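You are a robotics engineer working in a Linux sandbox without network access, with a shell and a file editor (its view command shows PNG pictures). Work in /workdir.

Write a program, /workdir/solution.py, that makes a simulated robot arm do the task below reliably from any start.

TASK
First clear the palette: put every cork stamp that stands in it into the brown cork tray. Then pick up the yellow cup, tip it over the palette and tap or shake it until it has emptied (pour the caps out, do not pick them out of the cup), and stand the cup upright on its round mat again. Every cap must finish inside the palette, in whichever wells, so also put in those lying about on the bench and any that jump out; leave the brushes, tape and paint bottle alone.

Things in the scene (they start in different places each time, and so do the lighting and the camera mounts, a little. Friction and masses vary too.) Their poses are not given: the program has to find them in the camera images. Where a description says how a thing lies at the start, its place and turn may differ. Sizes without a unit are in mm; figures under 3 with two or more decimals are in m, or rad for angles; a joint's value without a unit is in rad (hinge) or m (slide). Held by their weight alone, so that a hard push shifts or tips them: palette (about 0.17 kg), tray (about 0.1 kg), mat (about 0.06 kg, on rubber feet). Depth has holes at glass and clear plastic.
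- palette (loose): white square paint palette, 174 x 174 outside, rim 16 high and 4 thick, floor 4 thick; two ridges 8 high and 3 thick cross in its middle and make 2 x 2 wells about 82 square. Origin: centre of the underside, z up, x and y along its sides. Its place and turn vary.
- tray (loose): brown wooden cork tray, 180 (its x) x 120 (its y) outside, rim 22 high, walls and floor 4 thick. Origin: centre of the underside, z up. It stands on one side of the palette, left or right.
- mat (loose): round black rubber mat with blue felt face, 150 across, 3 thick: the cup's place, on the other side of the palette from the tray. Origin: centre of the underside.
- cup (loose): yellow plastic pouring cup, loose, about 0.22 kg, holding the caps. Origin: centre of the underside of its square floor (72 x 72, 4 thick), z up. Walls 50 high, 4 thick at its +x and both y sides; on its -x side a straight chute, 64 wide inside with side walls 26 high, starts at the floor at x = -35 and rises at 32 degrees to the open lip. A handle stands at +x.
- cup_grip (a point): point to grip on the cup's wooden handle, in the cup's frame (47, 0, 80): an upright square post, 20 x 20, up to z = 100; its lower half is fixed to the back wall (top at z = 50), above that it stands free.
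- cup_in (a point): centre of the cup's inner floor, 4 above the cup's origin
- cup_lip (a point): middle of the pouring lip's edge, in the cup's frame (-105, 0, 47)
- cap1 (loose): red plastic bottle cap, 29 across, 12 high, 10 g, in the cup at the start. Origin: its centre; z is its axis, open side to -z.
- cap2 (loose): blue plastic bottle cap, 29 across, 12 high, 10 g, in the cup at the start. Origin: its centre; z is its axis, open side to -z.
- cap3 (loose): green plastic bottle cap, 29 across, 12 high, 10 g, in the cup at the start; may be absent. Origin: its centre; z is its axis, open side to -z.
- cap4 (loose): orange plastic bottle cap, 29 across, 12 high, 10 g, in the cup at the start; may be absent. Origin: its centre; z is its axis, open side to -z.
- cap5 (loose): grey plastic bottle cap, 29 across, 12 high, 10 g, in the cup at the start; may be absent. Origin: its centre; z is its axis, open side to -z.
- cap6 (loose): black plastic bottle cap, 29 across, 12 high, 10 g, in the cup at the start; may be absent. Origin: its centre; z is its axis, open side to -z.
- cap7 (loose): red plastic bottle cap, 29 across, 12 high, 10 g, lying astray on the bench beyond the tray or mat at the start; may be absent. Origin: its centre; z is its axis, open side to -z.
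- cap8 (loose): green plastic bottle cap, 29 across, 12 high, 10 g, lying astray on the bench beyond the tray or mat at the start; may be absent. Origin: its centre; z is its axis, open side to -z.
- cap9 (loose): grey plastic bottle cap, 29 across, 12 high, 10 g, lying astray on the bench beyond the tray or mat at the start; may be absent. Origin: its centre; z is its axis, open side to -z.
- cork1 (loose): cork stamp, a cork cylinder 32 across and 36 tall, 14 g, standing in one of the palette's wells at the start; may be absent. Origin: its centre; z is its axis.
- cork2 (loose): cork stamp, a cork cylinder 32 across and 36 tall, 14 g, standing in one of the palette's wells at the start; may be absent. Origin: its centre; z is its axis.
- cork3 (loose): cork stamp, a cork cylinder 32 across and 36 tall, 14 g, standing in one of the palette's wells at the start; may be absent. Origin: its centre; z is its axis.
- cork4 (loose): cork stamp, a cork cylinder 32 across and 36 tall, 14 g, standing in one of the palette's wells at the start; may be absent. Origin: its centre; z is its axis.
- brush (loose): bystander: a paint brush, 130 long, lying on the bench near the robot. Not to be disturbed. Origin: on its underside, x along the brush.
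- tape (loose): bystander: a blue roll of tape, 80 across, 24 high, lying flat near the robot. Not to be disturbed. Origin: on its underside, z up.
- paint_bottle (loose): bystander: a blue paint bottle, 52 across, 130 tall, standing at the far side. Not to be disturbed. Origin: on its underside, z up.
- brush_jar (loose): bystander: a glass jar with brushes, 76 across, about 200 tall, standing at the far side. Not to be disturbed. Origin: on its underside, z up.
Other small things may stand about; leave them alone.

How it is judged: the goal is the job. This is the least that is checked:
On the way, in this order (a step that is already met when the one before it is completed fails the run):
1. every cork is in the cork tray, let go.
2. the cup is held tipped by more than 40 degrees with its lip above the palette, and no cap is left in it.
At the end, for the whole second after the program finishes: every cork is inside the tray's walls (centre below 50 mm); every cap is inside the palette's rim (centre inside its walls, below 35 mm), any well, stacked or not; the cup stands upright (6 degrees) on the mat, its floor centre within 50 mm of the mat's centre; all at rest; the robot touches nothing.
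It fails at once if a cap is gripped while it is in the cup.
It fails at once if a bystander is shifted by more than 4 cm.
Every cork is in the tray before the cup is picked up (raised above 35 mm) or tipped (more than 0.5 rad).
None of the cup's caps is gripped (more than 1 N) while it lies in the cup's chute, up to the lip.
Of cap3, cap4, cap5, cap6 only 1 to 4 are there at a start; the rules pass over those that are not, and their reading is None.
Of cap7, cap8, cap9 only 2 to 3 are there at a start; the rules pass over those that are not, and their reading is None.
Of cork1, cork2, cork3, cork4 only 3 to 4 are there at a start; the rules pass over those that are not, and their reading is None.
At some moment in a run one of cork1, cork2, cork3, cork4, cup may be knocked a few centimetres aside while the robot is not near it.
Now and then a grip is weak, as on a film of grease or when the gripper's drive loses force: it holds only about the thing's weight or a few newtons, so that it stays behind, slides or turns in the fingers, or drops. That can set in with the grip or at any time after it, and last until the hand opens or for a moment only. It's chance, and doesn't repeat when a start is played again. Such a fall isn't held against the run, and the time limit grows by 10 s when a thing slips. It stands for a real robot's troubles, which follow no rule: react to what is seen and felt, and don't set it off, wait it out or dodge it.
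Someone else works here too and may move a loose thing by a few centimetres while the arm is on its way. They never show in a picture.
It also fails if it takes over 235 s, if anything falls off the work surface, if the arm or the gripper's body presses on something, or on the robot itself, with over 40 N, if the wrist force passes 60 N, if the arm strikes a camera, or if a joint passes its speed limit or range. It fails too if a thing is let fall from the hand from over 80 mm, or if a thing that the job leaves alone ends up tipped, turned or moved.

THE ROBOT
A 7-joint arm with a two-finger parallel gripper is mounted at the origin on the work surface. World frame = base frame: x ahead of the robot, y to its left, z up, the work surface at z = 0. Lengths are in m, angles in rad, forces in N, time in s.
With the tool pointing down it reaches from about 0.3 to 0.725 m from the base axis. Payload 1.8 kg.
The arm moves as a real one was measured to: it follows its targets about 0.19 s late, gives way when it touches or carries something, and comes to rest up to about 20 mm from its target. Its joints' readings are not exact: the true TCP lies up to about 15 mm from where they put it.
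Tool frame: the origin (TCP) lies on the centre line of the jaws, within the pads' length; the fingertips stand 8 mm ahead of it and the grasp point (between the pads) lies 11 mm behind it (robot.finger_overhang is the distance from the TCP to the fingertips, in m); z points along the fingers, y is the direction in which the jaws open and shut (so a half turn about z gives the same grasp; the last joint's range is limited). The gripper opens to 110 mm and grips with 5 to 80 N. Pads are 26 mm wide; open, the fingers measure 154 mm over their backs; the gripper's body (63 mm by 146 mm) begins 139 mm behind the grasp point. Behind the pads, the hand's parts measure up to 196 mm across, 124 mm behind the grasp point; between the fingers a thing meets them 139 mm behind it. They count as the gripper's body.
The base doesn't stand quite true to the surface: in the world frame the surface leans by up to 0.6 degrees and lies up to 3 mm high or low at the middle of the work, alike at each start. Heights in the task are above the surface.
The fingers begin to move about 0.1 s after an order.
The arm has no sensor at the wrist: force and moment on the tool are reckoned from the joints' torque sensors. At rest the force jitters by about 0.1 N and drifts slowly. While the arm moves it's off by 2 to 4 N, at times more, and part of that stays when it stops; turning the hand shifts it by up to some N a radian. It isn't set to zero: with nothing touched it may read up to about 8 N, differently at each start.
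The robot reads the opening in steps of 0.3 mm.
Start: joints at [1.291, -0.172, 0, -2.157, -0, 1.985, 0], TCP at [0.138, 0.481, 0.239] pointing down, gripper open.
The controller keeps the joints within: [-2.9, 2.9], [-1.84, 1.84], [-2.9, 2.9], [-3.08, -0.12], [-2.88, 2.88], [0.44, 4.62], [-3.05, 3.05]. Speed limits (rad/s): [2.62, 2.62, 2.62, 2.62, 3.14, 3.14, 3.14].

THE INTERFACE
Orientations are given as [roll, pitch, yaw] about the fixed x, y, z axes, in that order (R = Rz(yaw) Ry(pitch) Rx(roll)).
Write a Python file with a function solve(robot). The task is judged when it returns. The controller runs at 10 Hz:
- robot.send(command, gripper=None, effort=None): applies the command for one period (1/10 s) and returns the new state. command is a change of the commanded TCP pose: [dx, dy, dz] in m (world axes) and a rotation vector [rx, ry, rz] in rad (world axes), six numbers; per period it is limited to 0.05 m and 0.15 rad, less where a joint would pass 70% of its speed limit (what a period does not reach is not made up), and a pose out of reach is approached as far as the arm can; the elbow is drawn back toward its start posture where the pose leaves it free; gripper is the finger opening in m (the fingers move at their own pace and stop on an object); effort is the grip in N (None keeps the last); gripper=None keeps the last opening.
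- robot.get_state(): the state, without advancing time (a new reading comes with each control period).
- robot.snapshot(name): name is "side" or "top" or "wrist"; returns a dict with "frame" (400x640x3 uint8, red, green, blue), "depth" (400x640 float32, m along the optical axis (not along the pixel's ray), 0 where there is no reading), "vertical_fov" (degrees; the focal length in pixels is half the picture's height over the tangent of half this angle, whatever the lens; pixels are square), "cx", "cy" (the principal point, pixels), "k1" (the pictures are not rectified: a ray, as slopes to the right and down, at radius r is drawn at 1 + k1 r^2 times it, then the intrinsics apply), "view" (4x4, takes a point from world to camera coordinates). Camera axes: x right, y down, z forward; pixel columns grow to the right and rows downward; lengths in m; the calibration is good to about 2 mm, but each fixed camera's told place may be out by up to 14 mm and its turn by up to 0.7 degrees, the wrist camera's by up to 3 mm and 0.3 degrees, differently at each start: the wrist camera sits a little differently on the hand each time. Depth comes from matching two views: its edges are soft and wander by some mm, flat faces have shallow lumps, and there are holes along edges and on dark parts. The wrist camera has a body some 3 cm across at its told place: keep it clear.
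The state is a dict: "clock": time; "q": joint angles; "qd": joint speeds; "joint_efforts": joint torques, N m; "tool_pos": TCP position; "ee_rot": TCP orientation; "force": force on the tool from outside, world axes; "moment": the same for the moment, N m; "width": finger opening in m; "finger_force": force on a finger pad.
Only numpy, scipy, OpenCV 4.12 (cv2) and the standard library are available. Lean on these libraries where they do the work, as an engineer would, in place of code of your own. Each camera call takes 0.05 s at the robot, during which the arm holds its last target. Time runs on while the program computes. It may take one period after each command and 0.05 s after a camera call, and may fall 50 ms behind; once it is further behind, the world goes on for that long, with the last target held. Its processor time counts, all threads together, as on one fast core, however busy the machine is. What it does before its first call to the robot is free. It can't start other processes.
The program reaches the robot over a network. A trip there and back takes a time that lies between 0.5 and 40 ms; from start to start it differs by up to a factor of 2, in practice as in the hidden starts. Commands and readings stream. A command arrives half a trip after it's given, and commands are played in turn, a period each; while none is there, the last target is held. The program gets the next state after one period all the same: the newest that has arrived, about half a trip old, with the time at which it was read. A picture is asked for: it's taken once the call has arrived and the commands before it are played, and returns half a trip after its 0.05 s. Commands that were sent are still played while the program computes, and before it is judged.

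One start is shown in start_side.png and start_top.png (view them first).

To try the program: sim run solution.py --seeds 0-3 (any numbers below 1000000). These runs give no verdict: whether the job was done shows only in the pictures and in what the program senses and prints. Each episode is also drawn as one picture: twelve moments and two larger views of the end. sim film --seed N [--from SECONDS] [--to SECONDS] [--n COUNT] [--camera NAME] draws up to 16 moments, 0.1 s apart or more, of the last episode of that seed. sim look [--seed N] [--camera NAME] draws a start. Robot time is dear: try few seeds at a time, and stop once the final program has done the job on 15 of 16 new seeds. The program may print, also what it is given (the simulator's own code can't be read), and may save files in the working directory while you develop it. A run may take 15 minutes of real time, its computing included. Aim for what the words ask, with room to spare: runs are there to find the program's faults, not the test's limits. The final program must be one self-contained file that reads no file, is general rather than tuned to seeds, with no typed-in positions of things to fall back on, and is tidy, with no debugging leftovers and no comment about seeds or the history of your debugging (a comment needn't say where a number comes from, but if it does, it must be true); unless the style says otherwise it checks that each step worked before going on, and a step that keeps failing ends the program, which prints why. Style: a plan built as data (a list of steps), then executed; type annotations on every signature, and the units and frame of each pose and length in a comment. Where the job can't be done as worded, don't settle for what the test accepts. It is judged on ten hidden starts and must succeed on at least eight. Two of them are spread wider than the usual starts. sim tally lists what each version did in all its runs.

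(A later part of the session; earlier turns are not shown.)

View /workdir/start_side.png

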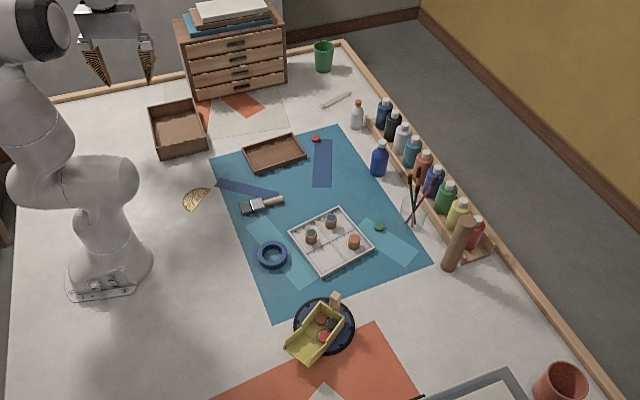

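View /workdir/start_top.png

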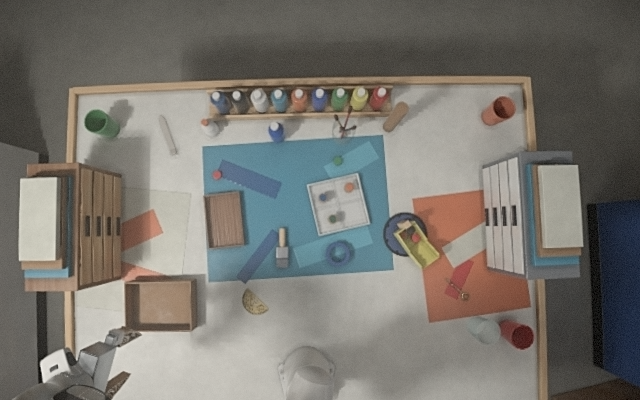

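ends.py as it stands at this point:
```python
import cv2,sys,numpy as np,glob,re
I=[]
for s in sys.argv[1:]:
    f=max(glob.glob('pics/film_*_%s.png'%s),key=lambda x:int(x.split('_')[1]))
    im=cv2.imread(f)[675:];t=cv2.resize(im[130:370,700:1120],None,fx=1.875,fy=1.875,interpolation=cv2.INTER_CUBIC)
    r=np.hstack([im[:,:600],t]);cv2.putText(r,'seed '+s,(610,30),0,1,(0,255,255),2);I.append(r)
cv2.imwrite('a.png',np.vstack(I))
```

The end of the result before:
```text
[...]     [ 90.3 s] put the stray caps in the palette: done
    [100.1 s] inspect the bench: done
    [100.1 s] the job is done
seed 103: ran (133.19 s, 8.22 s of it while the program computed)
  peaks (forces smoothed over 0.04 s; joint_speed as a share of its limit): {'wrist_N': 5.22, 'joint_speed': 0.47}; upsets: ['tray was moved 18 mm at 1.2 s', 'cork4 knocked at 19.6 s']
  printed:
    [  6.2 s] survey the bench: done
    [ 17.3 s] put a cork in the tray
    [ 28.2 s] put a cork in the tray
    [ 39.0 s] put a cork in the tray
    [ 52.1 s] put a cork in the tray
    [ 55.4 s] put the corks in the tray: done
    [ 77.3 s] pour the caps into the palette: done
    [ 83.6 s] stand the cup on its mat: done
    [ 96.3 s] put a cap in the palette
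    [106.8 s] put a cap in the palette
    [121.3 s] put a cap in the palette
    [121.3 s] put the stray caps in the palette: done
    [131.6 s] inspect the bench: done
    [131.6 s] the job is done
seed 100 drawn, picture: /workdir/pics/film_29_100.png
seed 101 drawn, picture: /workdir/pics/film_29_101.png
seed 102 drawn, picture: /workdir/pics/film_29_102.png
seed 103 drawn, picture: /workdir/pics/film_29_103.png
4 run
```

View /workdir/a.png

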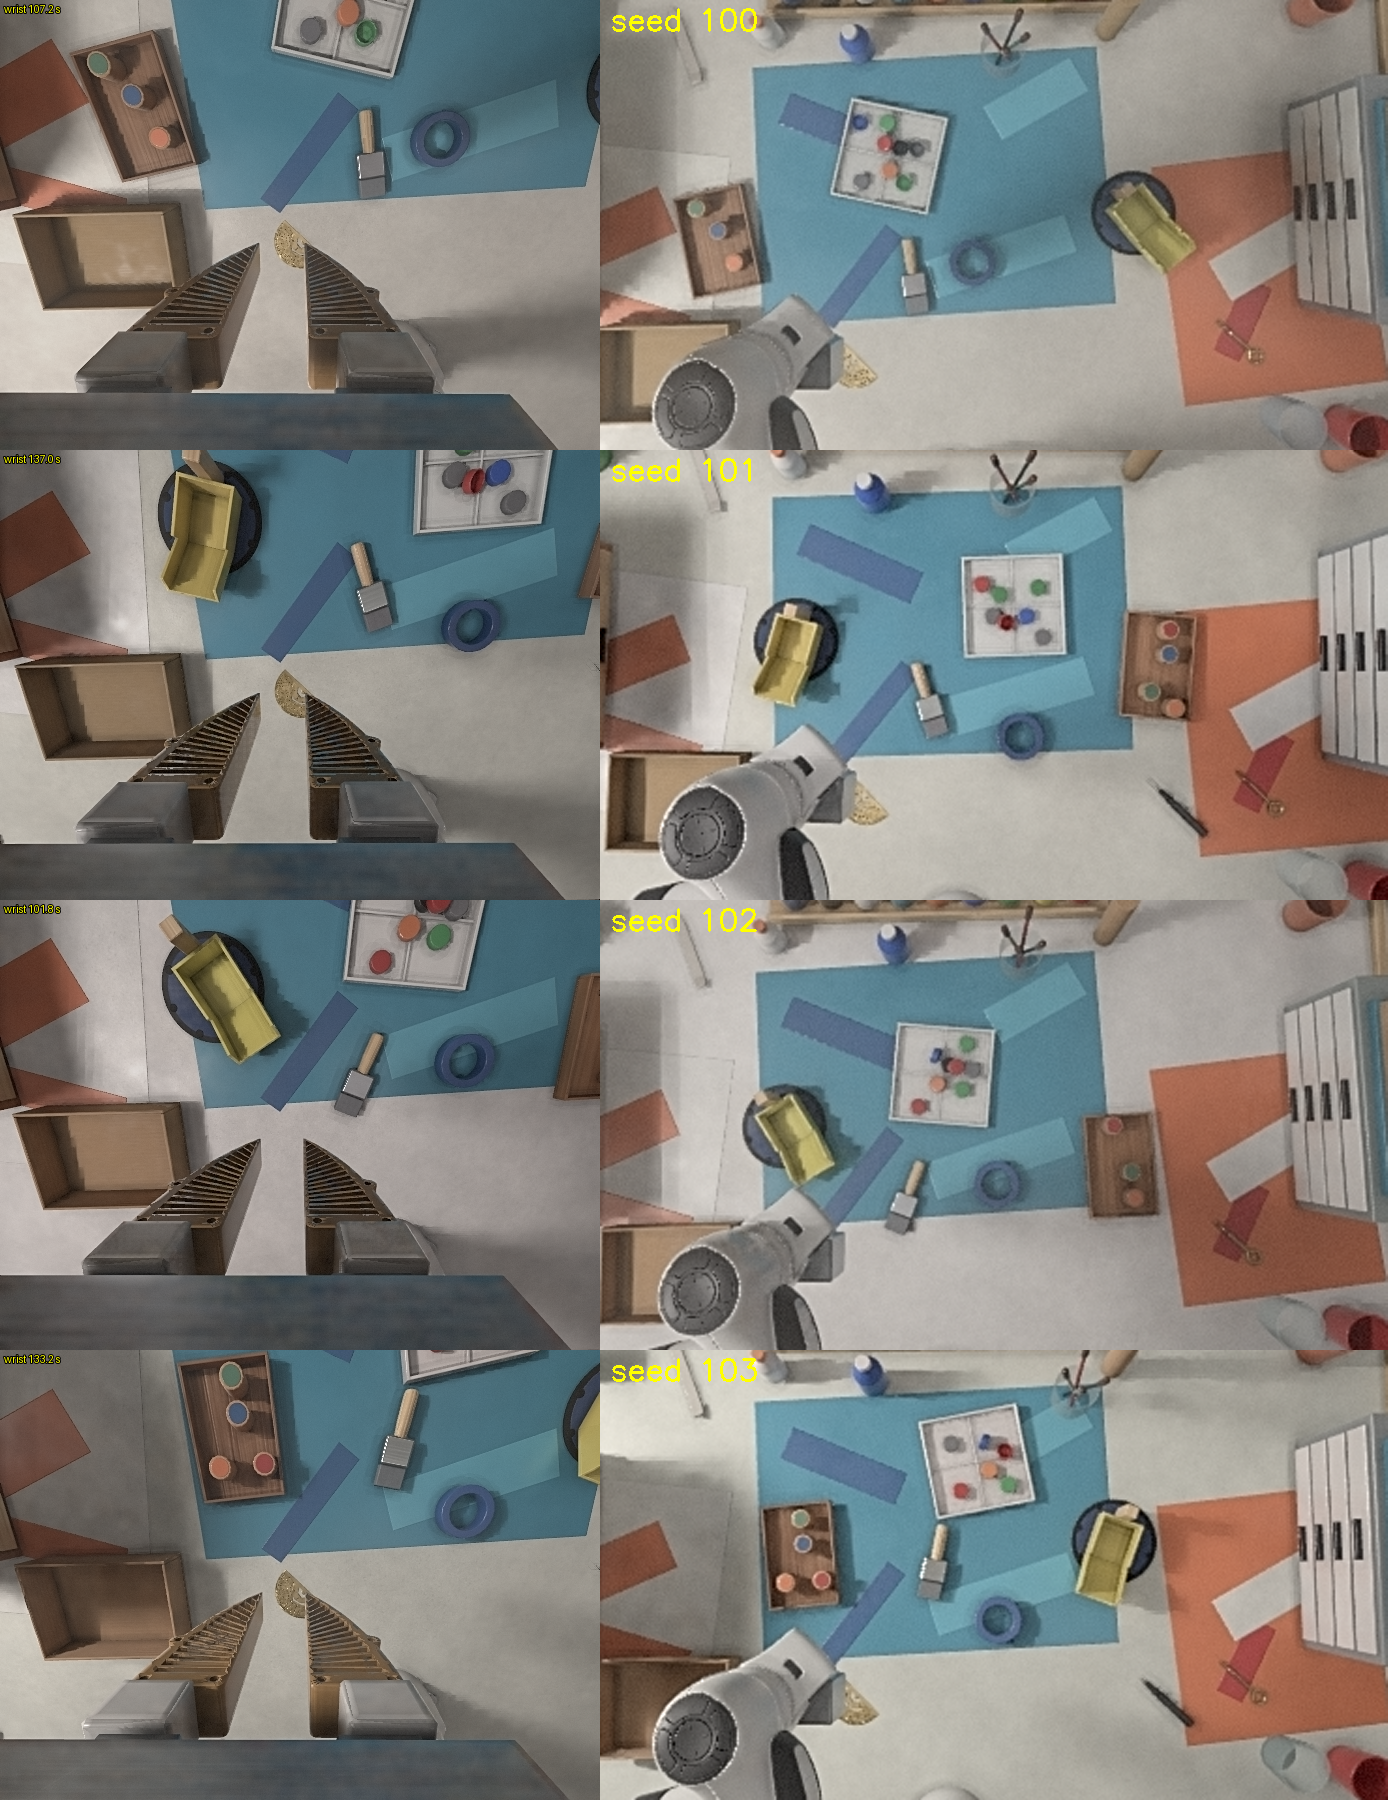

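```bash
cd /workdir && md5sum solution.py && sim run solution.py --seeds 104-107 2>&1 | tail -120 && python3 ends.py 104 105 106 107
```

```text
27371f68ca2a3b33316de2aaa4a80991  solution.py
seed 104: ran (124.66 s, 8.1 s of it while the program computed)
  peaks (forces smoothed over 0.04 s; joint_speed as a share of its limit): {'wrist_N': 4.23, 'joint_speed': 0.52}; upsets: ['cork1 knocked at 29.6 s']
  printed:
    [  6.2 s] survey the bench: done
    [ 17.4 s] put a cork in the tray
    [ 24.3 s] put the corks in the tray: the grip on the cork went weak
    [ 34.7 s] put a cork in the tray
    [ 46.0 s] put a cork in the tray
    [ 49.9 s] put the corks in the tray: done
    [ 71.3 s] pour the caps into the palette: done
    [ 78.2 s] stand the cup on its mat: done
    [ 89.6 s] put a cap in the palette
    [102.8 s] put a cap in the palette
    [113.1 s] put a cap in the palette
    [113.1 s] put the stray caps in the palette: done
    [123.1 s] inspect the bench: done
    [123.1 s] the job is done
seed 105: ran (117.93 s, 7.97 s of it while the program computed)
  peaks (forces smoothed over 0.04 s; joint_speed as a share of its limit): {'wrist_N': 4.94, 'joint_speed': 0.46}; upsets: ['tray was moved 29 mm at 17.3 s', 'cork2 knocked at 33.6 s']
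  printed:
    [ 10.5 s] survey the bench: done
    [ 21.9 s] put a cork in the tray
    [ 32.7 s] put a cork in the tray
    [ 44.0 s] put a cork in the tray
    [ 47.4 s] put the corks in the tray: done
    [ 68.3 s] pour the caps into the palette: done
    [ 75.0 s] stand the cup on its mat: done
    [ 92.8 s] put a cap in the palette
    [105.5 s] put a cap in the palette
    [105.5 s] put the stray caps in the palette: done
    [116.3 s] inspect the bench: done
    [116.3 s] the job is done
seed 106: ran (127.39 s, 9.46 s of it while the program computed)
  peaks (forces smoothed over 0.04 s; joint_speed as a share of its limit): {'wrist_N': 4.19, 'joint_speed': 0.49}; upsets: ['cork2 knocked at 41.3 s']
  printed:
    [  6.2 s] survey the bench: done
    [ 17.5 s] put a cork in the tray
    [ 27.9 s] put a cork in the tray
    [ 38.8 s] put a cork in the tray
    [ 42.5 s] put the corks in the tray: done
    [ 63.8 s] pour the caps into the palette: done
    [ 70.7 s] stand the cup on its mat: done
    [ 82.5 s] put a cap in the palette
    [ 94.3 s] put a cap in the palette
    [ 94.3 s] put the stray caps in the palette: done
    [104.1 s] inspect the bench: done
    [115.8 s] put a cap in the palette
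    [115.8 s] put the stray caps in the palette: done
    [125.8 s] inspect the bench: done
    [125.8 s] the job is done
seed 107: ran (132.08 s, 9.26 s of it while the program computed)
  peaks (forces smoothed over 0.04 s; joint_speed as a share of its limit): {'wrist_N': 4.17, 'joint_speed': 0.51}; upsets: ['cork2 knocked at 43.7 s']
  printed:
    [ 10.6 s] survey the bench: done
    [ 21.7 s] put a cork in the tray
    [ 31.9 s] put a cork in the tray
    [ 42.8 s] put a cork in the tray
    [ 49.7 s] put the corks in the tray: the grip on the cork went weak
    [ 60.2 s] put a cork in the tray
    [ 63.1 s] put the corks in the tray: done
    [ 85.7 s] pour the caps into the palette: done
    [ 92.6 s] stand the cup on its mat: done
    [103.7 s] put a cap in the palette
    [110.2 s] put the stray caps in the palette: the grip on the cap went weak
    [120.2 s] put a cap in the palette
    [120.2 s] put the stray caps in the palette: done
    [130.4 s] inspect the bench: done
    [130.4 s] the job is done
seed 104 drawn, picture: /workdir/pics/film_33_104.png
seed 105 drawn, picture: /workdir/pics/film_33_105.png
seed 106 drawn, picture: /workdir/pics/film_33_106.png
seed 107 drawn, picture: /workdir/pics/film_33_107.png
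4 run
```

View /workdir/a.png

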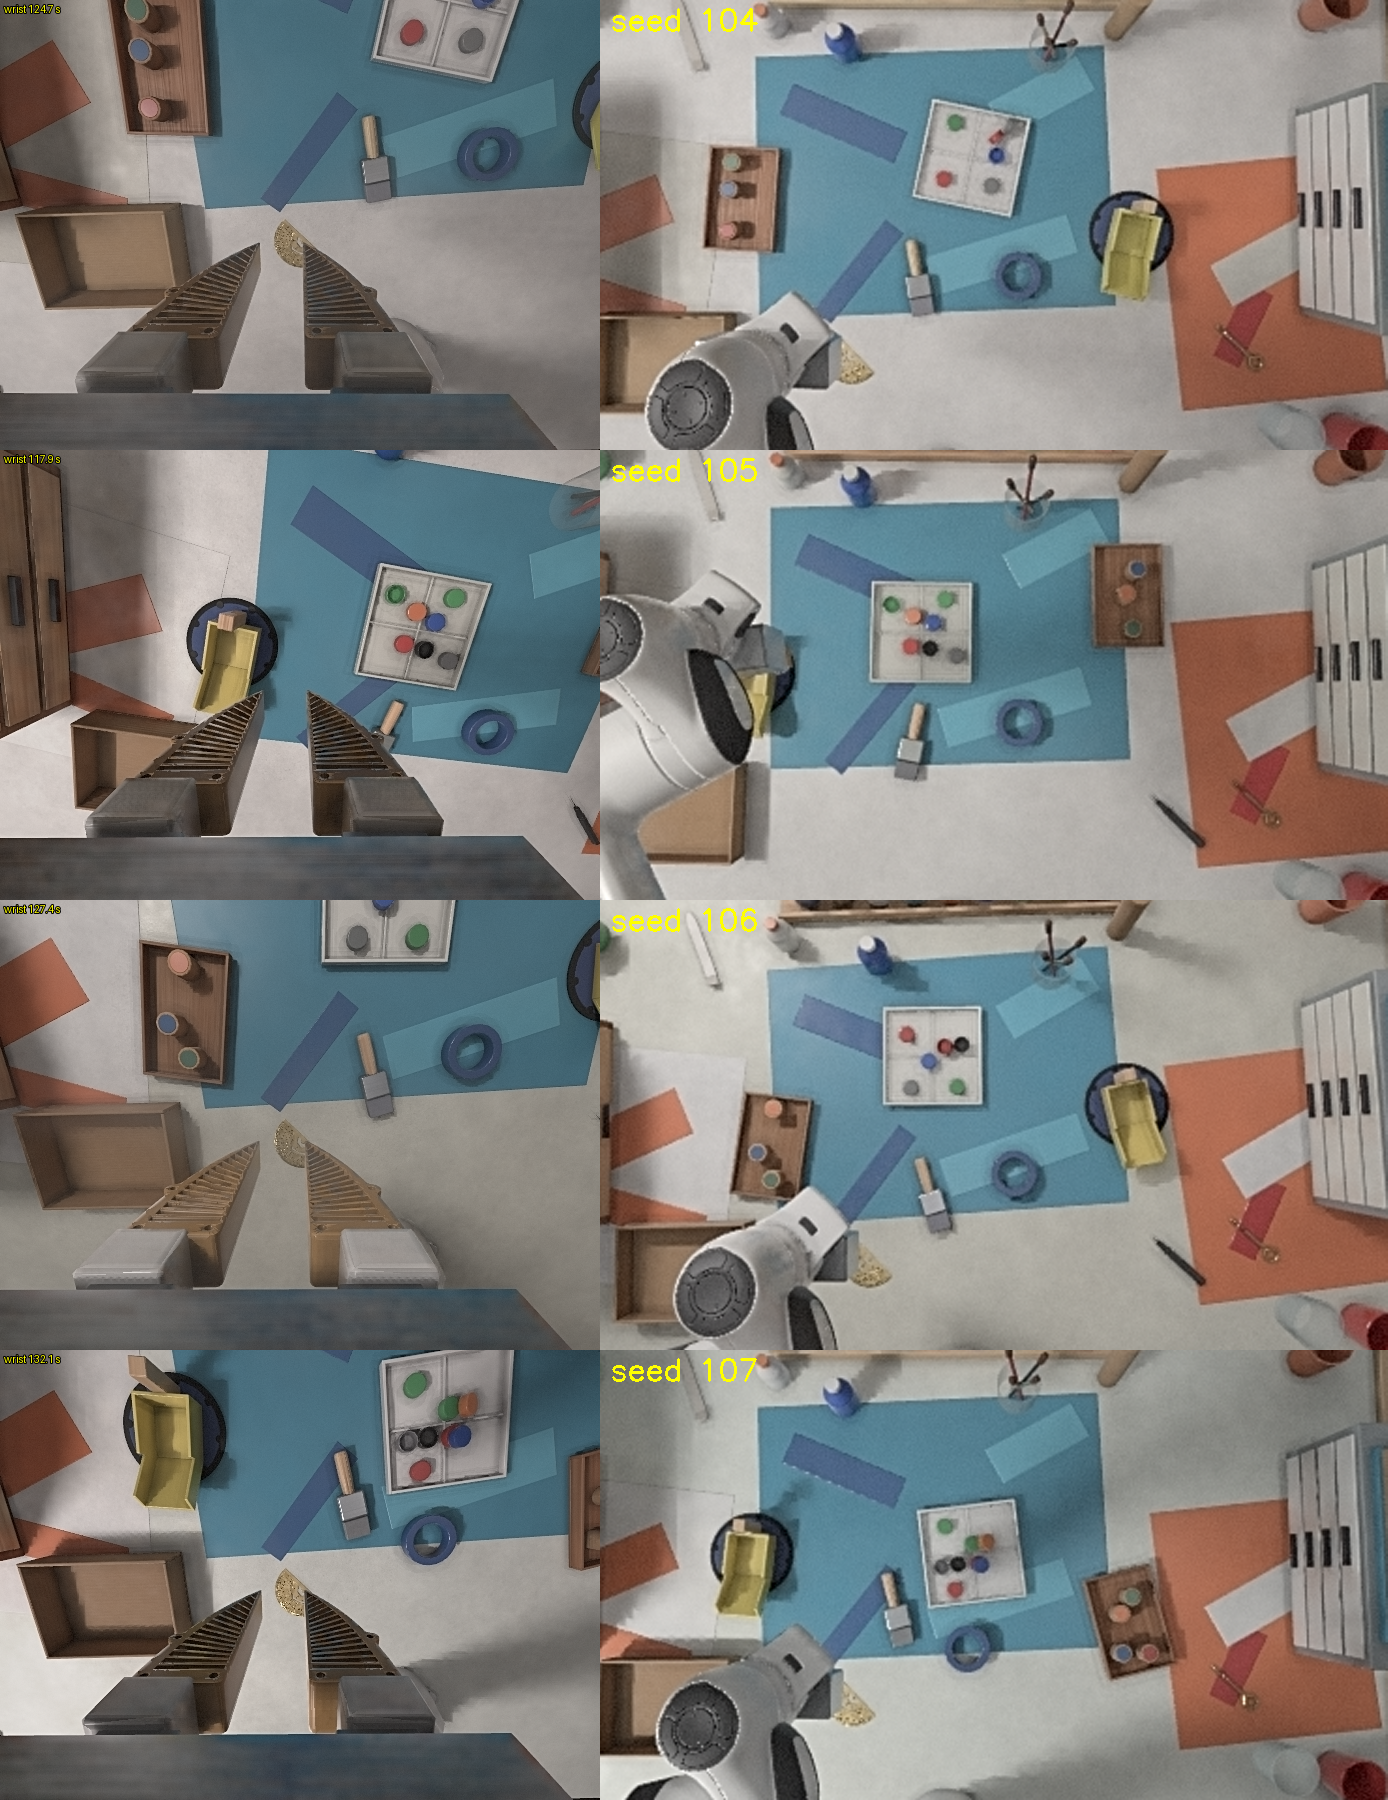

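View /workdir/pics/film_33_106.png

```bash
cd /workdir && cat solution.py | sed -n 1,760p
```

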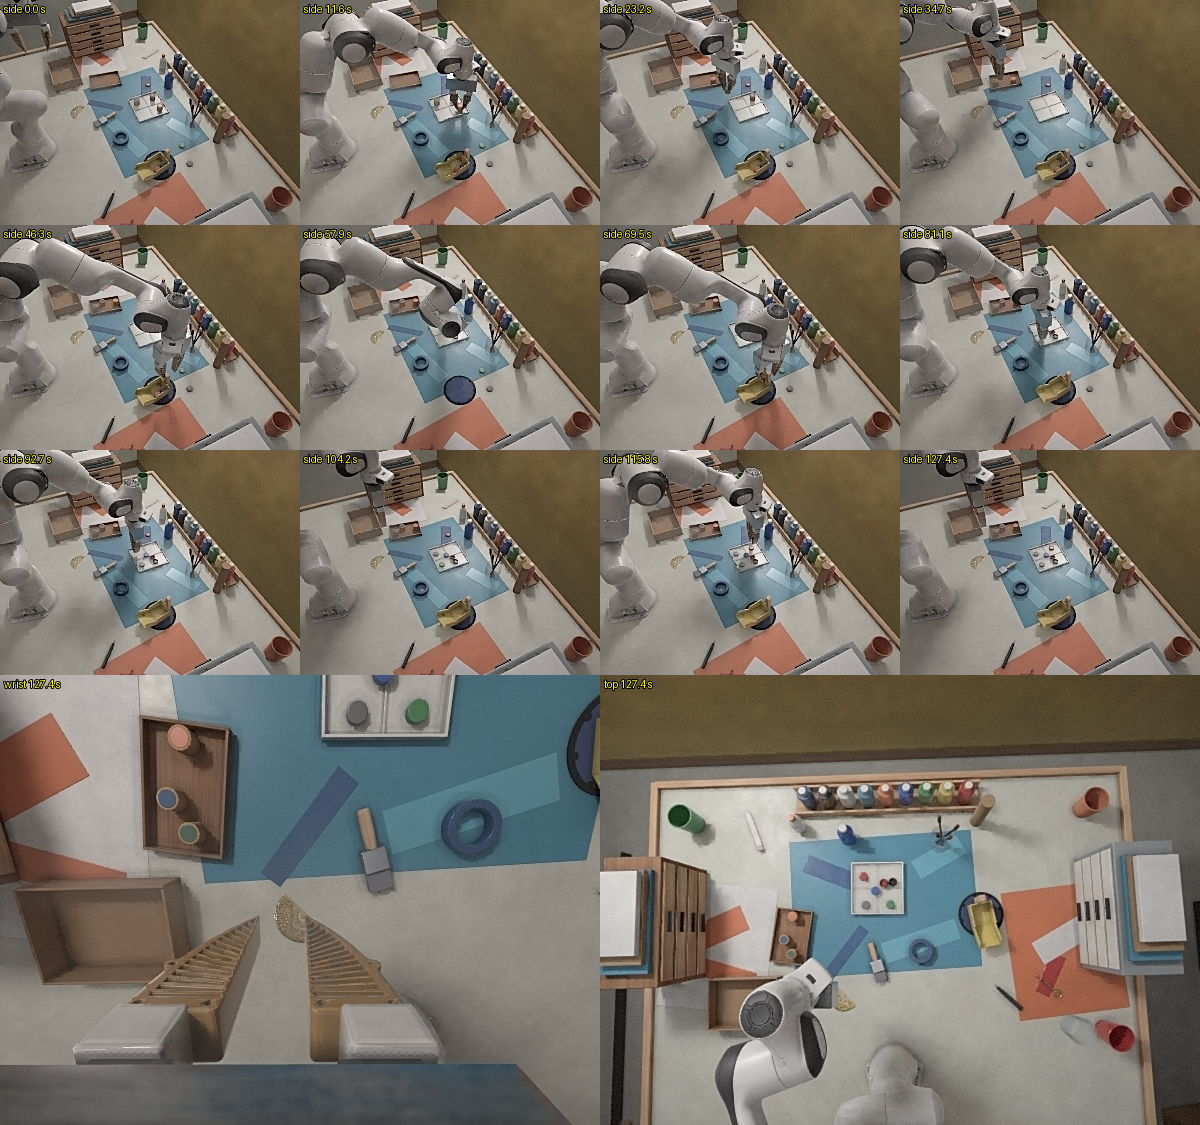

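```text
"""Clear the corks from a palette, pour a cup of caps into it and gather the stray caps.

Units are m, rad, N and s throughout. Frames:
  world  the robot's base frame, as its joint readings give it.
  bench  the world frame, levelled about the TCP so that the work surface seen by the wrist
         camera is z = 0. Every wrist picture renews it, which cancels the joints' reading errors.
  tool   origin at the TCP, z along the fingers, y across the jaws, wrist camera on the +x side.
  cup    origin under the middle of the cup's floor, z up, handle at +x, lip at -x.
A Pose is [x, y, z, roll, pitch, yaw] of the TCP in the bench frame, where roll = pitch = 0 has
the fingers pointing straight down. A Frame is a 4 x 4 matrix from a thing's own coordinates to
its parent's. Unless a comment says otherwise, a position or height is in m in the bench frame.
"""
from __future__ import annotations

from collections import deque
from contextlib import suppress
from dataclasses import dataclass, field
from functools import cached_property
from itertools import product
from typing import Any, Callable, Iterable, Sequence

import cv2
import numpy as np
from scipy import ndimage
from scipy.optimize import least_squares
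from scipy.spatial import cKDTree
from scipy.spatial.transform import Rotation

Array = np.ndarray
Pose = np.ndarray
Frame = np.ndarray

cv2.setNumThreads(1)

# ---- Robot ----
PERIOD = 0.1                 # s, one command
TIME_LIMIT = 228.0           # s, the program gives up after this
TIP = 0.008                  # m, fingertips ahead of the TCP along tool z
SPEED, TURN_SPEED = 0.28, 0.85   # m/s and rad/s, mean over a free move
CREEP = 0.04                 # m/s, where contact is possible
# Share of each of the last commands, newest first, in where the TCP is now.
RESPONSE = np.array([0.0, 0.2, 0.37, 0.33, 0.15, 0.02, -0.03, -0.04])
PIECE_EFFORT, CUP_EFFORT = 20.0, 60.0       # N, grip on a cork or cap, and on the cup
BUMP = 26.0                  # N, a force on the tool at which the arm backs off
MAX_TWIST = 2.45             # rad, tool yaw from the arm's heading that the last joint allows
SHOULDER = np.array([0.0, 0.0, 0.333])      # m, world frame
WRIST_BACK, WRIST_OFFSET = 0.34, 0.088      # m, wrist centre behind the TCP and beside the tool's axis
MAX_STRETCH = 0.70           # m, shoulder to wrist centre; the elbow locks straight at 0.719
LOW_TRAVEL = 0.085           # m, bench z of the TCP at which a held cork clears a standing one

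# ---- Things (m) ----
CORK_RADIUS, CORK_HEIGHT = 0.016, 0.036
CAP_RADIUS, CAP_HEIGHT = 0.0145, 0.012
FLOOR = 0.004                # thickness of the floors and walls of the tray and the palette
MAT_RADIUS, MAT_HEIGHT = 0.075, 0.003
CUP_LIP = np.array([-0.105, 0.0, 0.047])    # cup frame
CUP_GRIP = np.array([0.047, 0.0, 0.068])    # cup frame, where the TCP goes on the handle
HANDLE_OPENING = 0.056       # finger opening for going down round the handle
CHUTE_SLOPE = np.radians(32.0)

# ---- Height map: CELL m squares over the bench frame, rows along x and columns along y ----
CELL = 0.002
GRID_ORIGIN = np.array([0.14, -0.62])       # m, bench xy of cell (0, 0)
GRID_SHAPE = (360, 620)

# TCP poses (bench frame) from which the wrist camera covers the arm's reach.
FAR_VIEWS = [np.array([x, y, 0.24, 0.0, 0.0, yaw])
             for x, y, yaw in ((0.47, 0.26, 0.2), (0.56, 0.0, 0.0), (0.47, -0.26, -0.2))]
NEAR_VIEWS = [np.array([0.31, y, 0.24, 0.0, 0.0, 0.0]) for y in (-0.17, 0.17)]


class Setback(Exception):
    """An attempt did not work; the step may be tried again."""


class GiveUp(Exception):
    """The job cannot go on."""


# ======================================== Geometry ========================================

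def make_frame(position: Sequence[float], rotation: Rotation) -> Frame:
    frame = np.eye(4)
    frame[:3, :3], frame[:3, 3] = rotation.as_matrix(), position
    return frame


def flat_frame(xy: Sequence[float], yaw: float, z: float = 0.0) -> Frame:
    """Frame of an upright thing at bench xy and z (m), turned by yaw (rad)."""
    return make_frame([xy[0], xy[1], z], Rotation.from_euler("z", yaw))


def pose_frame(pose: Pose) -> Frame:
    """Tool-to-bench frame of a pose."""
    return make_frame(pose[:3], Rotation.from_euler("xyz", pose[3:] + [np.pi, 0.0, 0.0]))


def frame_pose(tool: Frame) -> Pose:
    """Pose of a tool-to-bench frame, its yaw within half a turn of the arm's heading."""
    roll, pitch, yaw = Rotation.from_matrix(tool[:3, :3]).as_euler("xyz")
    ahead = heading(tool[:2, 3])
    return np.r_[tool[:3, 3], wrap(roll - np.pi), pitch, ahead + wrap(yaw - ahead)]


def down_pose(xy: Sequence[float], z: float, yaw: float) -> Pose:
    """Fingers straight down at bench xy and z (m), turned by yaw (rad)."""
    return np.array([xy[0], xy[1], z, 0.0, 0.0, yaw])


def at_height(pose: Pose, z: float) -> Pose:
    """The same pose at bench z (m)."""
    return np.r_[pose[:2], z, pose[3:]]


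def backed(pose: Pose, length: float) -> Pose:
    """The same pose drawn back along the fingers by a length (m)."""
    return np.r_[pose[:3] - length * pose_frame(pose)[:3, 2], pose[3:]]


def stretch(pose: Pose) -> float:
    """Distance (m) from the shoulder to the wrist centre that a pose needs."""
    axis = pose_frame(pose)[:3, 2]
    arm = pose[:3] - WRIST_BACK * axis - SHOULDER
    along = arm @ axis
    return float(np.hypot(along, np.linalg.norm(arm - along * axis) - WRIST_OFFSET))


def within_reach(pose: Pose) -> Pose:
    """The pose, drawn in toward the base if it would straighten the elbow."""
    while (excess := stretch(pose) - MAX_STRETCH) > 1e-4:
        pose = pose - np.r_[excess * direction(heading(backed(pose, WRIST_BACK)[:2])), np.zeros(4)]
    return pose


def apply(frame: Frame, points: Array) -> Array:
    """Points (m) from a frame's own coordinates to its parent's."""
    return points @ frame[:3, :3].T + frame[:3, 3]


def unapply(frame: Frame, points: Array) -> Array:
    """Points (m) from the parent's coordinates to the frame's own."""
    return (points - frame[:3, 3]) @ frame[:3, :3]


def wrap(angle: float) -> float:
    return (angle + np.pi) % (2 * np.pi) - np.pi


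def heading(xy: Sequence[float]) -> float:
    return float(np.arctan2(xy[1], xy[0]))


def direction(angle: float) -> Array:
    return np.array([np.cos(angle), np.sin(angle)])


def distance(a: Array, b: Array) -> float:
    return float(np.linalg.norm(a - b))


def box_distance(points: Array, boxes: Array) -> Array:
    """Signed distance (m) of each point to the nearest box; a box is [x0, x1, y0, y1, z0, z1]."""
    gaps = [np.maximum(boxes[:, 2 * i] - points[:, i, None], points[:, i, None] - boxes[:, 2 * i + 1])
            for i in range(3)]
    outside = np.sqrt(sum(np.maximum(gap, 0.0) ** 2 for gap in gaps))
    return (outside + np.minimum(np.maximum.reduce(gaps), 0.0)).min(axis=1)


def clearance(points: Array, frame: Frame, boxes: Array) -> float:
    """Gap (m) between bench points and boxes set in a frame, counted up to 5 cm."""
    local = unapply(frame, points)
    near = np.all((local > boxes[:, 0::2].min(0) - 0.05) & (local < boxes[:, 1::2].max(0) + 0.05), axis=1)
    return float(box_distance(local[near], boxes).min(initial=0.05))


def hand_boxes(opening: float) -> Array:
    """Boxes (m, tool frame) round the tapered fingers, the gripper's body, camera and wrist."""
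    half = opening / 2
    fingers = [[-0.013, 0.013, -half - thick, half + thick, -0.13, z]
               for thick, z in ((0.008, TIP), (0.013, -0.004), (0.019, -0.018), (0.028, -0.036),
                                (0.043, -0.06))]
    return np.array(fingers + [[-0.034, 0.034, -0.08, 0.08, -0.24, -0.135],
                               [0.0, 0.105, -0.03, 0.04, -0.24, -0.19],
                               [-0.06, 0.06, -0.06, 0.06, -0.45, -0.24]])


# The cup's floor, back wall, side walls and handle (m, cup frame) ...
CUP_BODY = np.array([[-0.036, 0.036, -0.036, 0.036, 0.0, 0.004],
                     [0.032, 0.036, -0.036, 0.036, 0.0, 0.05],
                     [-0.036, 0.036, 0.032, 0.036, 0.0, 0.05],
                     [-0.036, 0.036, -0.036, -0.032, 0.0, 0.05],
                     [0.037, 0.057, -0.01, 0.01, 0.01, 0.1]])
# ... and its chute's bed and walls (m, in the frame CHUTE, whose x runs down from the lip).
CHUTE = make_frame(CUP_LIP, Rotation.from_euler("y", CHUTE_SLOPE))
CUP_CHUTE = np.array([[0.0, 0.083, -0.036, 0.036, -0.004, 0.0],
                      [0.0, 0.083, 0.032, 0.036, -0.004, 0.026],
                      [0.0, 0.083, -0.036, -0.032, -0.004, 0.026]])
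CUP_HULL = np.array([[-0.107, 0.036, -0.036, 0.036, 0.0, 0.07], CUP_BODY[-1]])


def cup_surface() -> tuple[Array, Array]:
    """Points (m, cup frame) about 3 mm apart on the cup's outside, and their normals."""
    points, normals = [], []
    for frame, boxes in ((np.eye(4), CUP_BODY), (CHUTE, CUP_CHUTE)):
        for box in boxes.reshape(-1, 3, 2):
            ticks = [np.linspace(low + 0.001, high - 0.001, int((high - low) / 0.003) + 1) for low, high in box]
            for axis, end in np.ndindex(3, 2):
                face = np.stack(np.meshgrid(*ticks[:axis], box[axis, end], *ticks[axis + 1:]), -1).reshape(-1, 3)
                points.append(apply(frame, face))
                normals.append(np.tile((2 * end - 1) * frame[:3, axis], (len(face), 1)))
    points, normals = np.vstack(points), np.vstack(normals)
    probes = points + 0.0015 * normals
    free = np.minimum(box_distance(probes, CUP_BODY), box_distance(unapply(CHUTE, probes), CUP_CHUTE)) > 0
    return points[free], normals[free]


CUP_POINTS, CUP_NORMALS = cup_surface()


def tilt_of(frame: Frame) -> float:
    """Angle (rad) between a frame's z axis and the vertical."""
    return float(np.arccos(np.clip(frame[2, 2], -1.0, 1.0)))


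def yaw_of(frame: Frame) -> float:
    return heading(frame[:2, 0])


@dataclass(frozen=True)
class Shape:
    """A rectangular dish: outer half sizes along its x and y and rim height (m), and its colour."""
    name: str
    half: tuple[float, float]
    rim: float
    white: bool


PALETTE = Shape("palette", (0.087, 0.087), 0.016, True)
TRAY = Shape("tray", (0.09, 0.06), 0.022, False)


@dataclass
class Dish:
    """A dish as it was seen: centre (m, bench xy), yaw (rad) and how well its rim matched (0..1)."""
    shape: Shape
    xy: Array
    yaw: float
    score: float = 0.0

    def beyond(self, xy: Array) -> Array:
        """How far (m) bench points lie beyond the dish's outer edge; negative inside it."""
        axes = np.array([direction(self.yaw), direction(self.yaw + np.pi / 2)])
        return (np.abs((xy - self.xy) @ axes.T) - self.shape.half).max(axis=-1)

    def holds(self, xy: Array) -> bool:
        """Whether a centre at bench xy (m) is well inside the walls."""
        return bool(self.beyond(xy) < -FLOOR - 0.003)


@dataclass
class Piece:
    """A cork or cap: centre (m, bench xy), top (m, bench z), long axis (rad) if not round."""
    xy: Array
    top: float
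    axis: float | None = None


# ========================================== Arm ==========================================

class Arm:
    """Follows bench-frame poses, trimming away the offset that friction and load leave."""

    def __init__(self, robot: Any) -> None:
        self.robot = robot
        self.state = robot.get_state()
        self.level = Rotation.identity()    # turns world directions into bench directions
        self.bench_z = 0.0                  # m, world z of the work surface under the TCP
        self.pose = frame_pose(self.world_tool())   # the pose being aimed at
        self.sent = deque([self.world_tool()] * len(RESPONSE), maxlen=len(RESPONSE))  # newest first
        self.trim = np.zeros(6)             # m and rad, world axes, added to the commands
        self.opening = float(self.state["width"])   # m, as ordered
        self.effort = PIECE_EFFORT          # N, as ordered
        self.backing_off = False

    @property
    def width(self) -> float:
        """Measured finger opening (m)."""
        return float(self.state["width"])

    @property
    def grip_firm(self) -> bool:
        """Whether the pads press about as hard as they were told to."""
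        return self.state["finger_force"] > 0.25 * self.effort

    def world_tool(self) -> Frame:
        """Measured tool-to-world frame."""
        return make_frame(self.state["tool_pos"], Rotation.from_euler("xyz", self.state["ee_rot"]))

    def tool(self) -> Frame:
        """Measured tool-to-bench frame."""
        return make_frame(self.state["tool_pos"] - np.array([0.0, 0.0, self.bench_z]),
                          self.level * Rotation.from_euler("xyz", self.state["ee_rot"]))

    def step(self, pose: Pose, adapt: bool = True) -> None:
        """Aim at a pose for one period."""
        if self.state["clock"] > TIME_LIMIT:
            raise GiveUp("out of time")
        pose = within_reach(pose)
        turn = Rotation.from_rotvec(self.trim[3:]) * self.level.inv()
        target = make_frame(pose[:3] + self.trim[:3] + [0.0, 0.0, self.bench_z],
                            turn * Rotation.from_matrix(pose_frame(pose)[:3, :3]))
        last = self.sent[0]
        change = self._offsets(np.array([target]), last)[0]
        for part, limit in ((change[:3], 0.049), (change[3:], 0.149)):
            part *= limit / max(limit, np.linalg.norm(part))
        self.sent.appendleft(make_frame(last[:3, 3] + change[:3],
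                                        Rotation.from_rotvec(change[3:]) * Rotation.from_matrix(last[:3, :3])))
        self.pose = pose
        self.state = self.robot.send(change.tolist(), gripper=self.opening, effort=self.effort)
        if adapt:
            self._adapt()
        force = np.linalg.norm(self.state["force"])
        if force > BUMP and not self.backing_off:
            self.back_off()
            raise Setback("the hand bumped into something")

    def back_off(self) -> None:
        """Give way along the force on the tool, and upward."""
        self.backing_off = True
        pose = self.pose.copy()
        pose[:3] = self.tool()[:3, 3] + 0.01 * self.state["force"] / np.linalg.norm(self.state["force"])
        self.step(at_height(pose, pose[2] + 0.01), adapt=False)
        self.wait(0.5)
        self.backing_off = False

    @staticmethod
    def _offsets(frames: Array, origin: Frame) -> Array:
        """Shift (m) and rotation vector (rad), world axes, from one frame to each of several."""
        turns = Rotation.from_matrix(frames[:, :3, :3] @ origin[:3, :3].T).as_rotvec()
        return np.hstack([frames[:, :3, 3] - origin[:3, 3], turns])

    def _adapt(self) -> None:
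        """Learn the offset from the expected response, leaving out the lag along the motion."""
        ahead = self._offsets(np.array(self.sent), self.world_tool())
        error, motion = RESPONSE @ ahead - self.trim, ahead[1] - ahead[3]
        if np.linalg.norm(error[:3]) > 0.09 or np.linalg.norm(error[3:]) > 0.5:
            raise GiveUp("the arm does not follow its commands")
< truncated lines 348-522 >
...icture and clear of the hand."""
        outline = [[*(piece.xy + 0.023 * direction(angle)), z]
                   for angle in np.arange(12) * np.pi / 6 for z in (0.0, piece.top)]
        return bool(self.lens.sample(self.unblocked.view(np.uint8), unapply(self.camera, np.array(outline))).all())

    def surface(self, xy: Array, radius: float, above: float) -> Array:
        """Height-map points (m, bench frame) within a radius (m) of xy and above a bench z (m)."""
        raised = self.height > above
        points = np.c_[GRID_XY[raised], self.height[raised]]
        return points[np.linalg.norm(points[:, :2] - xy, axis=1) < radius]

    def tall_points(self) -> Array:
        """Points (m, bench frame) on everything too tall to travel over, glass included."""
        points = self.points[::2, ::2][self.valid[::2, ::2]]
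        clear = (self.depth == 0) & (self.hsv[..., 2] > 60)
        glass = cv2.morphologyEx(clear.astype(np.uint8), cv2.MORPH_OPEN, np.ones((9, 9)))
        glass = cv2.morphologyEx(glass, cv2.MORPH_CLOSE, np.ones((25, 25)))
        feet = GRID_XY[::4, ::4].reshape(-1, 2)
        for z in (0.0, 0.07):
            feet = feet[self.lens.sample(glass, unapply(self.camera, np.c_[feet, np.full(len(feet), z)])) > 0]
        columns = [np.c_[feet, np.full(len(feet), z)] for z in np.arange(0.01, 0.13, 0.02)]
        return np.vstack([points[points[:, 2] > 0.05], *columns])

    def find_dish(self, shape: Shape, near: Array | None = None) -> Dish | None:
        """Match a dish's rim round a floor of its colour, anywhere or about a bench xy (m)."""
        rim = (self.height > 0.008) & (self.height < shape.rim + 0.008)
        white = -self._top_down(self.hsv[..., 1] / np.float32(-256))[0] < 0.2
        floor = self.known & (self.height > 0.002) & (self.height < 0.007) & (white == shape.white)
        evidence, floor = (cv2.resize(layer.astype(np.float32), None, fx=0.5, fy=0.5, interpolation=cv2.INTER_AREA)
                           for layer in (rim - 1.0 * (self.height > 0.048), floor))
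        on_floor = cv2.blur(floor, (23, 23)) > 0.2
        centres = GRID_XY[::2, ::2] + CELL / 2
        if near is not None:
            low = np.maximum((near - GRID_ORIGIN - 0.2) / (2 * CELL), 0).astype(int)
            window = np.s_[low[0]:low[0] + 100, low[1]:low[1] + 100]
            evidence, centres, on_floor = evidence[window], centres[window], on_floor[window]
        offsets = (np.moveaxis(np.indices((69, 69)), 0, -1) - 34) * 2 * CELL
        best = Dish(shape, np.zeros(2), 0.0)
        for yaw in np.arange(0.0, np.pi / 2 if shape.half[0] == shape.half[1] else np.pi, np.radians(4)):
            edge = np.abs(Dish(shape, np.zeros(2), yaw).beyond(offsets) + FLOOR / 2)
            on, beside = edge < 0.003, np.abs(edge - 0.012) < 0.003
            match = on_floor * cv2.filter2D(evidence, -1, on / on.sum() - beside / beside.sum(),
                                            borderType=cv2.BORDER_CONSTANT)
            peak = np.unravel_index(match.argmax(), match.shape)
            if match[peak] > best.score:
                best = Dish(shape, centres[peak], yaw, float(match[peak]))
        if best.score < 0.42:
            return None
        xy = GRID_XY[rim]
        xy = xy[np.abs(best.beyond(xy) + FLOOR / 2) < 0.008]
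        fit = least_squares(lambda p: Dish(shape, p[:2], p[2]).beyond(xy) + FLOOR / 2, [*best.xy, best.yaw],
                            loss="soft_l1", f_scale=0.003, x_scale=[1, 1, 10], max_nfev=10).x
        return Dish(shape, fit[:2], fit[2], best.score)

    def _round_blobs(self, mask: Array, smallest: float, largest: float) -> list[Piece]:
        """Places where a mask holds a disc with a radius between two bounds (m)."""
        depth = cv2.distanceTransform(mask.astype(np.uint8), cv2.DIST_L2, 5) * CELL
        peaks = np.argwhere((depth >= smallest) & (depth == cv2.dilate(depth, disc(0.01))))
        pieces: list[Piece] = []
        for peak in sorted(peaks, key=lambda cell: -depth[tuple(cell)]):
            xy = cell_xy(peak)
            if depth[tuple(peak)] > largest or any(distance(xy, p.xy) < 0.024 for p in pieces):
                continue
            window = np.s_[max(peak[0] - 14, 0):peak[0] + 15, max(peak[1] - 14, 0):peak[1] + 15]
            cells, heights = GRID_XY[window][mask[window]], self.height[window][mask[window]]
            for _ in range(3):
                own = np.linalg.norm(cells - xy, axis=1) < 0.02
                xy = cells[own].mean(axis=0)
            spread, axes = np.linalg.eigh(np.cov(cells[own].T))
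            pieces.append(Piece(xy, float(np.percentile(heights[own], 75)),
                                heading(axes[:, 1]) if spread[1] > 2.2 * spread[0] else None))
        return [piece for piece in pieces if self.sees(piece)]

    def find_corks(self) -> list[Piece]:
        """Corks, standing or lying: free-standing knobs of the right size, away from the cup."""
        high = self.height > 0.026          # heights here are bench z (m), blob sizes are radii (m)
        corks = []
        for blob in self._round_blobs(high, 0.0105, 0.022):
            radius = np.linalg.norm(GRID_XY - blob.xy, axis=-1)
            if (0.03 < blob.top < 0.047 and np.count_nonzero(self.height[radius < 0.03] > 0.052) < 3
                    and high[(radius > 0.024) & (radius < 0.03)].mean() < 0.4 and not self._at_cup(blob, 0.008)):
                corks.append(blob)
        return corks

    def _at_cup(self, piece: Piece, margin: float) -> bool:
        """Whether a piece lies within a margin (m) of the outline of the cup's yellow parts."""
        if len(self.cup_points) < 50:
            return False
        outline = cv2.convexHull(np.float32(1000 * self.cup_points[:, :2]))     # mm, bench xy
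        return cv2.pointPolygonTest(outline, tuple(1000 * piece.xy), True) > -1000 * margin

    def find_caps(self, palette: Dish, tray: Dish) -> list[Piece]:
        """Caps lying either way up or standing on edge, also against or on a dish's rim."""
        raised = self.height > 0.0065       # heights here are bench z (m), blob sizes are radii (m)
        for dish in (palette, tray):
            edge = dish.beyond(GRID_XY)
            rim, inside = np.abs(edge + FLOOR / 2) < 0.0055, edge < 0
            raised &= ~(rim & (self.height < dish.shape.rim + 0.004)) & ~(inside & (self.height < 0.0105))
        labels, _ = ndimage.label(raised)
        single = np.zeros(GRID_SHAPE, bool)     # blobs no larger than one cap
        for label, window in enumerate(ndimage.find_objects(labels), 1):
            blob = labels[window] == label
            if max(blob.shape) * CELL <= 0.044 and self.height[window][blob].max() < 0.037:
                single[window] |= blob
        at_rim = np.abs(palette.beyond(GRID_XY)) < 0.033
        flat = self._round_blobs(raised & (self.height > 0.008) & (self.height < 0.0175), 0.0115, 0.019)
        on_edge = self._round_blobs(single & (self.height > 0.014), 0.004, 0.014)
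        leaning = self._round_blobs(single & at_rim, 0.009, 0.019)
        perched = self._round_blobs((self.height > 0.0215) & (self.height < 0.036) & at_rim, 0.011, 0.019)
        caps: list[Piece] = []
        for blob in ([blob for blob in flat if blob.top < 0.0165] + leaning + perched
                     + [blob for blob in on_edge if blob.top > 0.024]):
            if all(distance(blob.xy, cap.xy) > 0.02 for cap in caps) and not self._at_cup(blob, 0.003):
                caps.append(blob)
        return caps

    def find_heaped(self, palette: Dish) -> list[Piece]:
        """Caps piled so high in the palette that their centres stand well above its rim."""
        heaps = self._round_blobs((self.height > 0.036) & (palette.beyond(GRID_XY) < 0.01), 0.006, 0.02)
        return [heap for heap in heaps if 0.0415 < heap.top < 0.06]

    @cached_property
    def raised(self) -> Array:
        """Pixels on things that stand on the bench or are held over it."""
        x, y, z = np.moveaxis(self.points, -1, 0)
        return self.valid & (z > 0.007) & (z < 0.26) & (x < 0.8) & (np.abs(y) < 0.55)

    @cached_property
    def yellow(self) -> Array:
        """Raised pixels of the cup's hue, which shifts with the light but stays above that of wood."""
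        hue = self.hsv[..., 0]
        warm = self.raised & (cv2.inRange(self.hsv, (17, 75, 45), (36, 255, 255)) > 0)
        commonest = 19 + int(np.bincount(hue[warm], minlength=37)[19:].argmax())
        return warm & (hue >= commonest - 4)

    @cached_property
    def cup_points(self) -> Array:
        """Points (m, bench frame) on the largest raised yellow thing, and on glints within it."""
        yellow = self.yellow
        count, labels, stats, _ = cv2.connectedComponentsWithStats(
            cv2.dilate(yellow.astype(np.uint8), np.ones((9, 9))))
        if count < 2:
            return np.zeros((0, 3))
        points = self.points[yellow & (labels == 1 + stats[1:, cv2.CC_STAT_AREA].argmax())]
        pale = (cv2.inRange(self.hsv, (18, 35, 130), (38, 255, 255)) > 0) | (self.hsv[..., 2] > 225)
        glints = self.points[pale & self.raised & ~yellow & (self.points[..., 2] > 0.02)]
        gaps = cKDTree(points[::10]).query(glints, distance_upper_bound=0.035)[0]
        return np.vstack([points, glints[gaps < 0.035]]).astype(float)

    def find_cup(self, guess: Frame | None = None, any_way_up: bool = True) -> Frame | None:
        """Cup-to-bench frame, fitted from a guess, failing that from upright, failing that any way up."""
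        points = self.cup_points
        if len(points) < 700:
            return None
        points = points[::len(points) // 350]
        middle = points.mean(axis=0)
        along = heading(np.linalg.eigh(np.cov(points[:, :2].T))[1][:, 1])
        upright = [Rotation.from_euler("z", along + turn) for turn in (0.0, np.pi)]
        toppled = [turn * Rotation.from_euler("xy", angles, degrees=True) for turn in upright
                   for angles in ((90, 0), (-90, 0), (0, -35), (0, -80), (0, 70), (180, 20)) if any_way_up]
        best, score = None, 0.0
        for starts in ([] if guess is None else [guess],
                       *([make_frame(middle - turn.apply([-0.03, 0.0, 0.03]), turn) for turn in turns]
                         for turns in (upright, toppled))):
            best, score = max([(best, score), *(self._fit_cup(points, start) for start in starts)],
                              key=lambda fit: fit[1])
            if score > 0.86:
                break
        if score < (0.78 if any_way_up else 0.84):
            return None
        around = self.points[::2, ::2][self.valid[::2, ::2]].astype(float)
        around = around[np.linalg.norm(around - apply(best, CUP_GRIP), axis=1) < 0.06]
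        handle = around[box_distance(unapply(best, around), CUP_BODY[-1:]) < 0.005]
        return self._fit_cup(np.vstack([points, handle[::len(handle) // 100 + 1]]), best)[0]

    def _fit_cup(self, points: Array, cup: Frame) -> tuple[Frame, float]:
        """ICP on the faces turned to the camera: the cup's frame and a score for the fit.

        The score is the share of the points that lie on the cup, less the share of the cup
        that the camera would have had to see through. It drops for a cup that is mostly out of
        sight or sunk into the bench.
        """
        for scale in (0.01, 0.004, 0.002):      # m, misfit at which a point's weight halves
            facing = np.sum(CUP_NORMALS * (unapply(cup, self.camera[:3, 3]) - CUP_POINTS), axis=1) > 0
            tree, normals = cKDTree(CUP_POINTS[facing]), CUP_NORMALS[facing]
            for _ in range(6):
                local = unapply(cup, points)
                gaps, nearest = tree.query(local)
                offsets = local - tree.data[nearest]
                along = np.where(gaps[:, None] < 0.003, normals[nearest], offsets / (gaps[:, None] + 1e-9))
                weights = (1 + (gaps / scale) ** 2) ** -0.5
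                change = np.linalg.lstsq(np.c_[along, np.cross(local, along)] * weights[:, None],
                                         np.sum(offsets * along, axis=1) * weights, rcond=1e-3)[0]
                cup = cup @ make_frame(change[:3], Rotation.from_rotvec(change[3:]))
        model = unapply(self.camera, apply(cup, CUP_POINTS[::8]))
        through = self.lens.sample(self.depth, model) > model[:, 2] + 0.025
        sunk = max(-apply(cup, CUP_POINTS)[:, 2].min() - 0.005, 0.0)
        unseen = max(0.6 - self.lens.sample(self.valid.view(np.uint8), model).mean(), 0.0)
        return cup, float(np.mean(gaps < 0.003) - np.mean(through) - 20 * sunk - unseen)

    def cup_has_caps(self, cup: Frame) -> bool:
        """Whether something stands proud of the floor or chute (m, cup frame) of a cup-to-bench frame."""
        local = unapply(cup, self.points[self.valid & ~self.yellow])
        local = local[box_distance(local, np.array([[-0.1, 0.028, -0.027, 0.027, 0.004, 0.065]])) < 0]
        bed = np.minimum(local[:, 2] - FLOOR, unapply(CHUTE, local)[:, 2])
        return np.count_nonzero((bed > 0.006) & (bed < 0.033)) > 90

    def find_mat(self, near: Array) -> Array | None:
        """Centre (m, bench xy) of the dark round mat about a bench xy; the cup may hide part of it."""
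        low = self.known & (self.height < 0.008)
        brightness = self._top_down(self.hsv[..., 2].astype(np.float32))[0]
        close = low & (np.linalg.norm(GRID_XY - near, axis=-1) < 0.17)
        if not close.any():
            return None
        dark = brightness < 0.62 * np.percentile(brightness[close], 70)
        evidence = (close * ((self.height > 0.002) * 1.0 + dark - 1.0)).astype(np.float32)
        kernel = disc(MAT_RADIUS + 0.016).astype(np.float32)
        kernel = 2 * np.pad(disc(MAT_RADIUS), (len(kernel) - len(disc(MAT_RADIUS))) // 2) - kernel
        match = cv2.filter2D(evidence, -1, kernel, borderType=cv2.BORDER_CONSTANT)
        centre = cell_xy(np.array(np.unravel_index(match.argmax(), match.shape)))
        on_mat = evidence[np.linalg.norm(GRID_XY - centre, axis=-1) < MAT_RADIUS]
        return centre if on_mat.mean() > 0.1 else None


# ========================================== Job ==========================================

@dataclass
class Job:
    """The arm and what is known of the scene (bench frame)."""
    arm: Arm
    lens: Lens
    view: View | None = None                # the latest wrist picture
    dishes: dict[Shape, Dish] = field(default_factory=dict)
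    cup: Frame | None = None                # cup to bench, where it was last seen standing free
    held_cup: Frame | None = None           # cup to tool, while it is in the hand
    mat: Array | None = None                # m, bench xy of the mat's centre
    cup_yaw: float = 0.0                    # rad, how the cup stood on the mat
    tall: Array = field(default_factory=lambda: np.zeros((0, 3)))   # m, points on tall things
    corks: list[Piece] = field(default_factory=list)    # corks not yet in the tray
```

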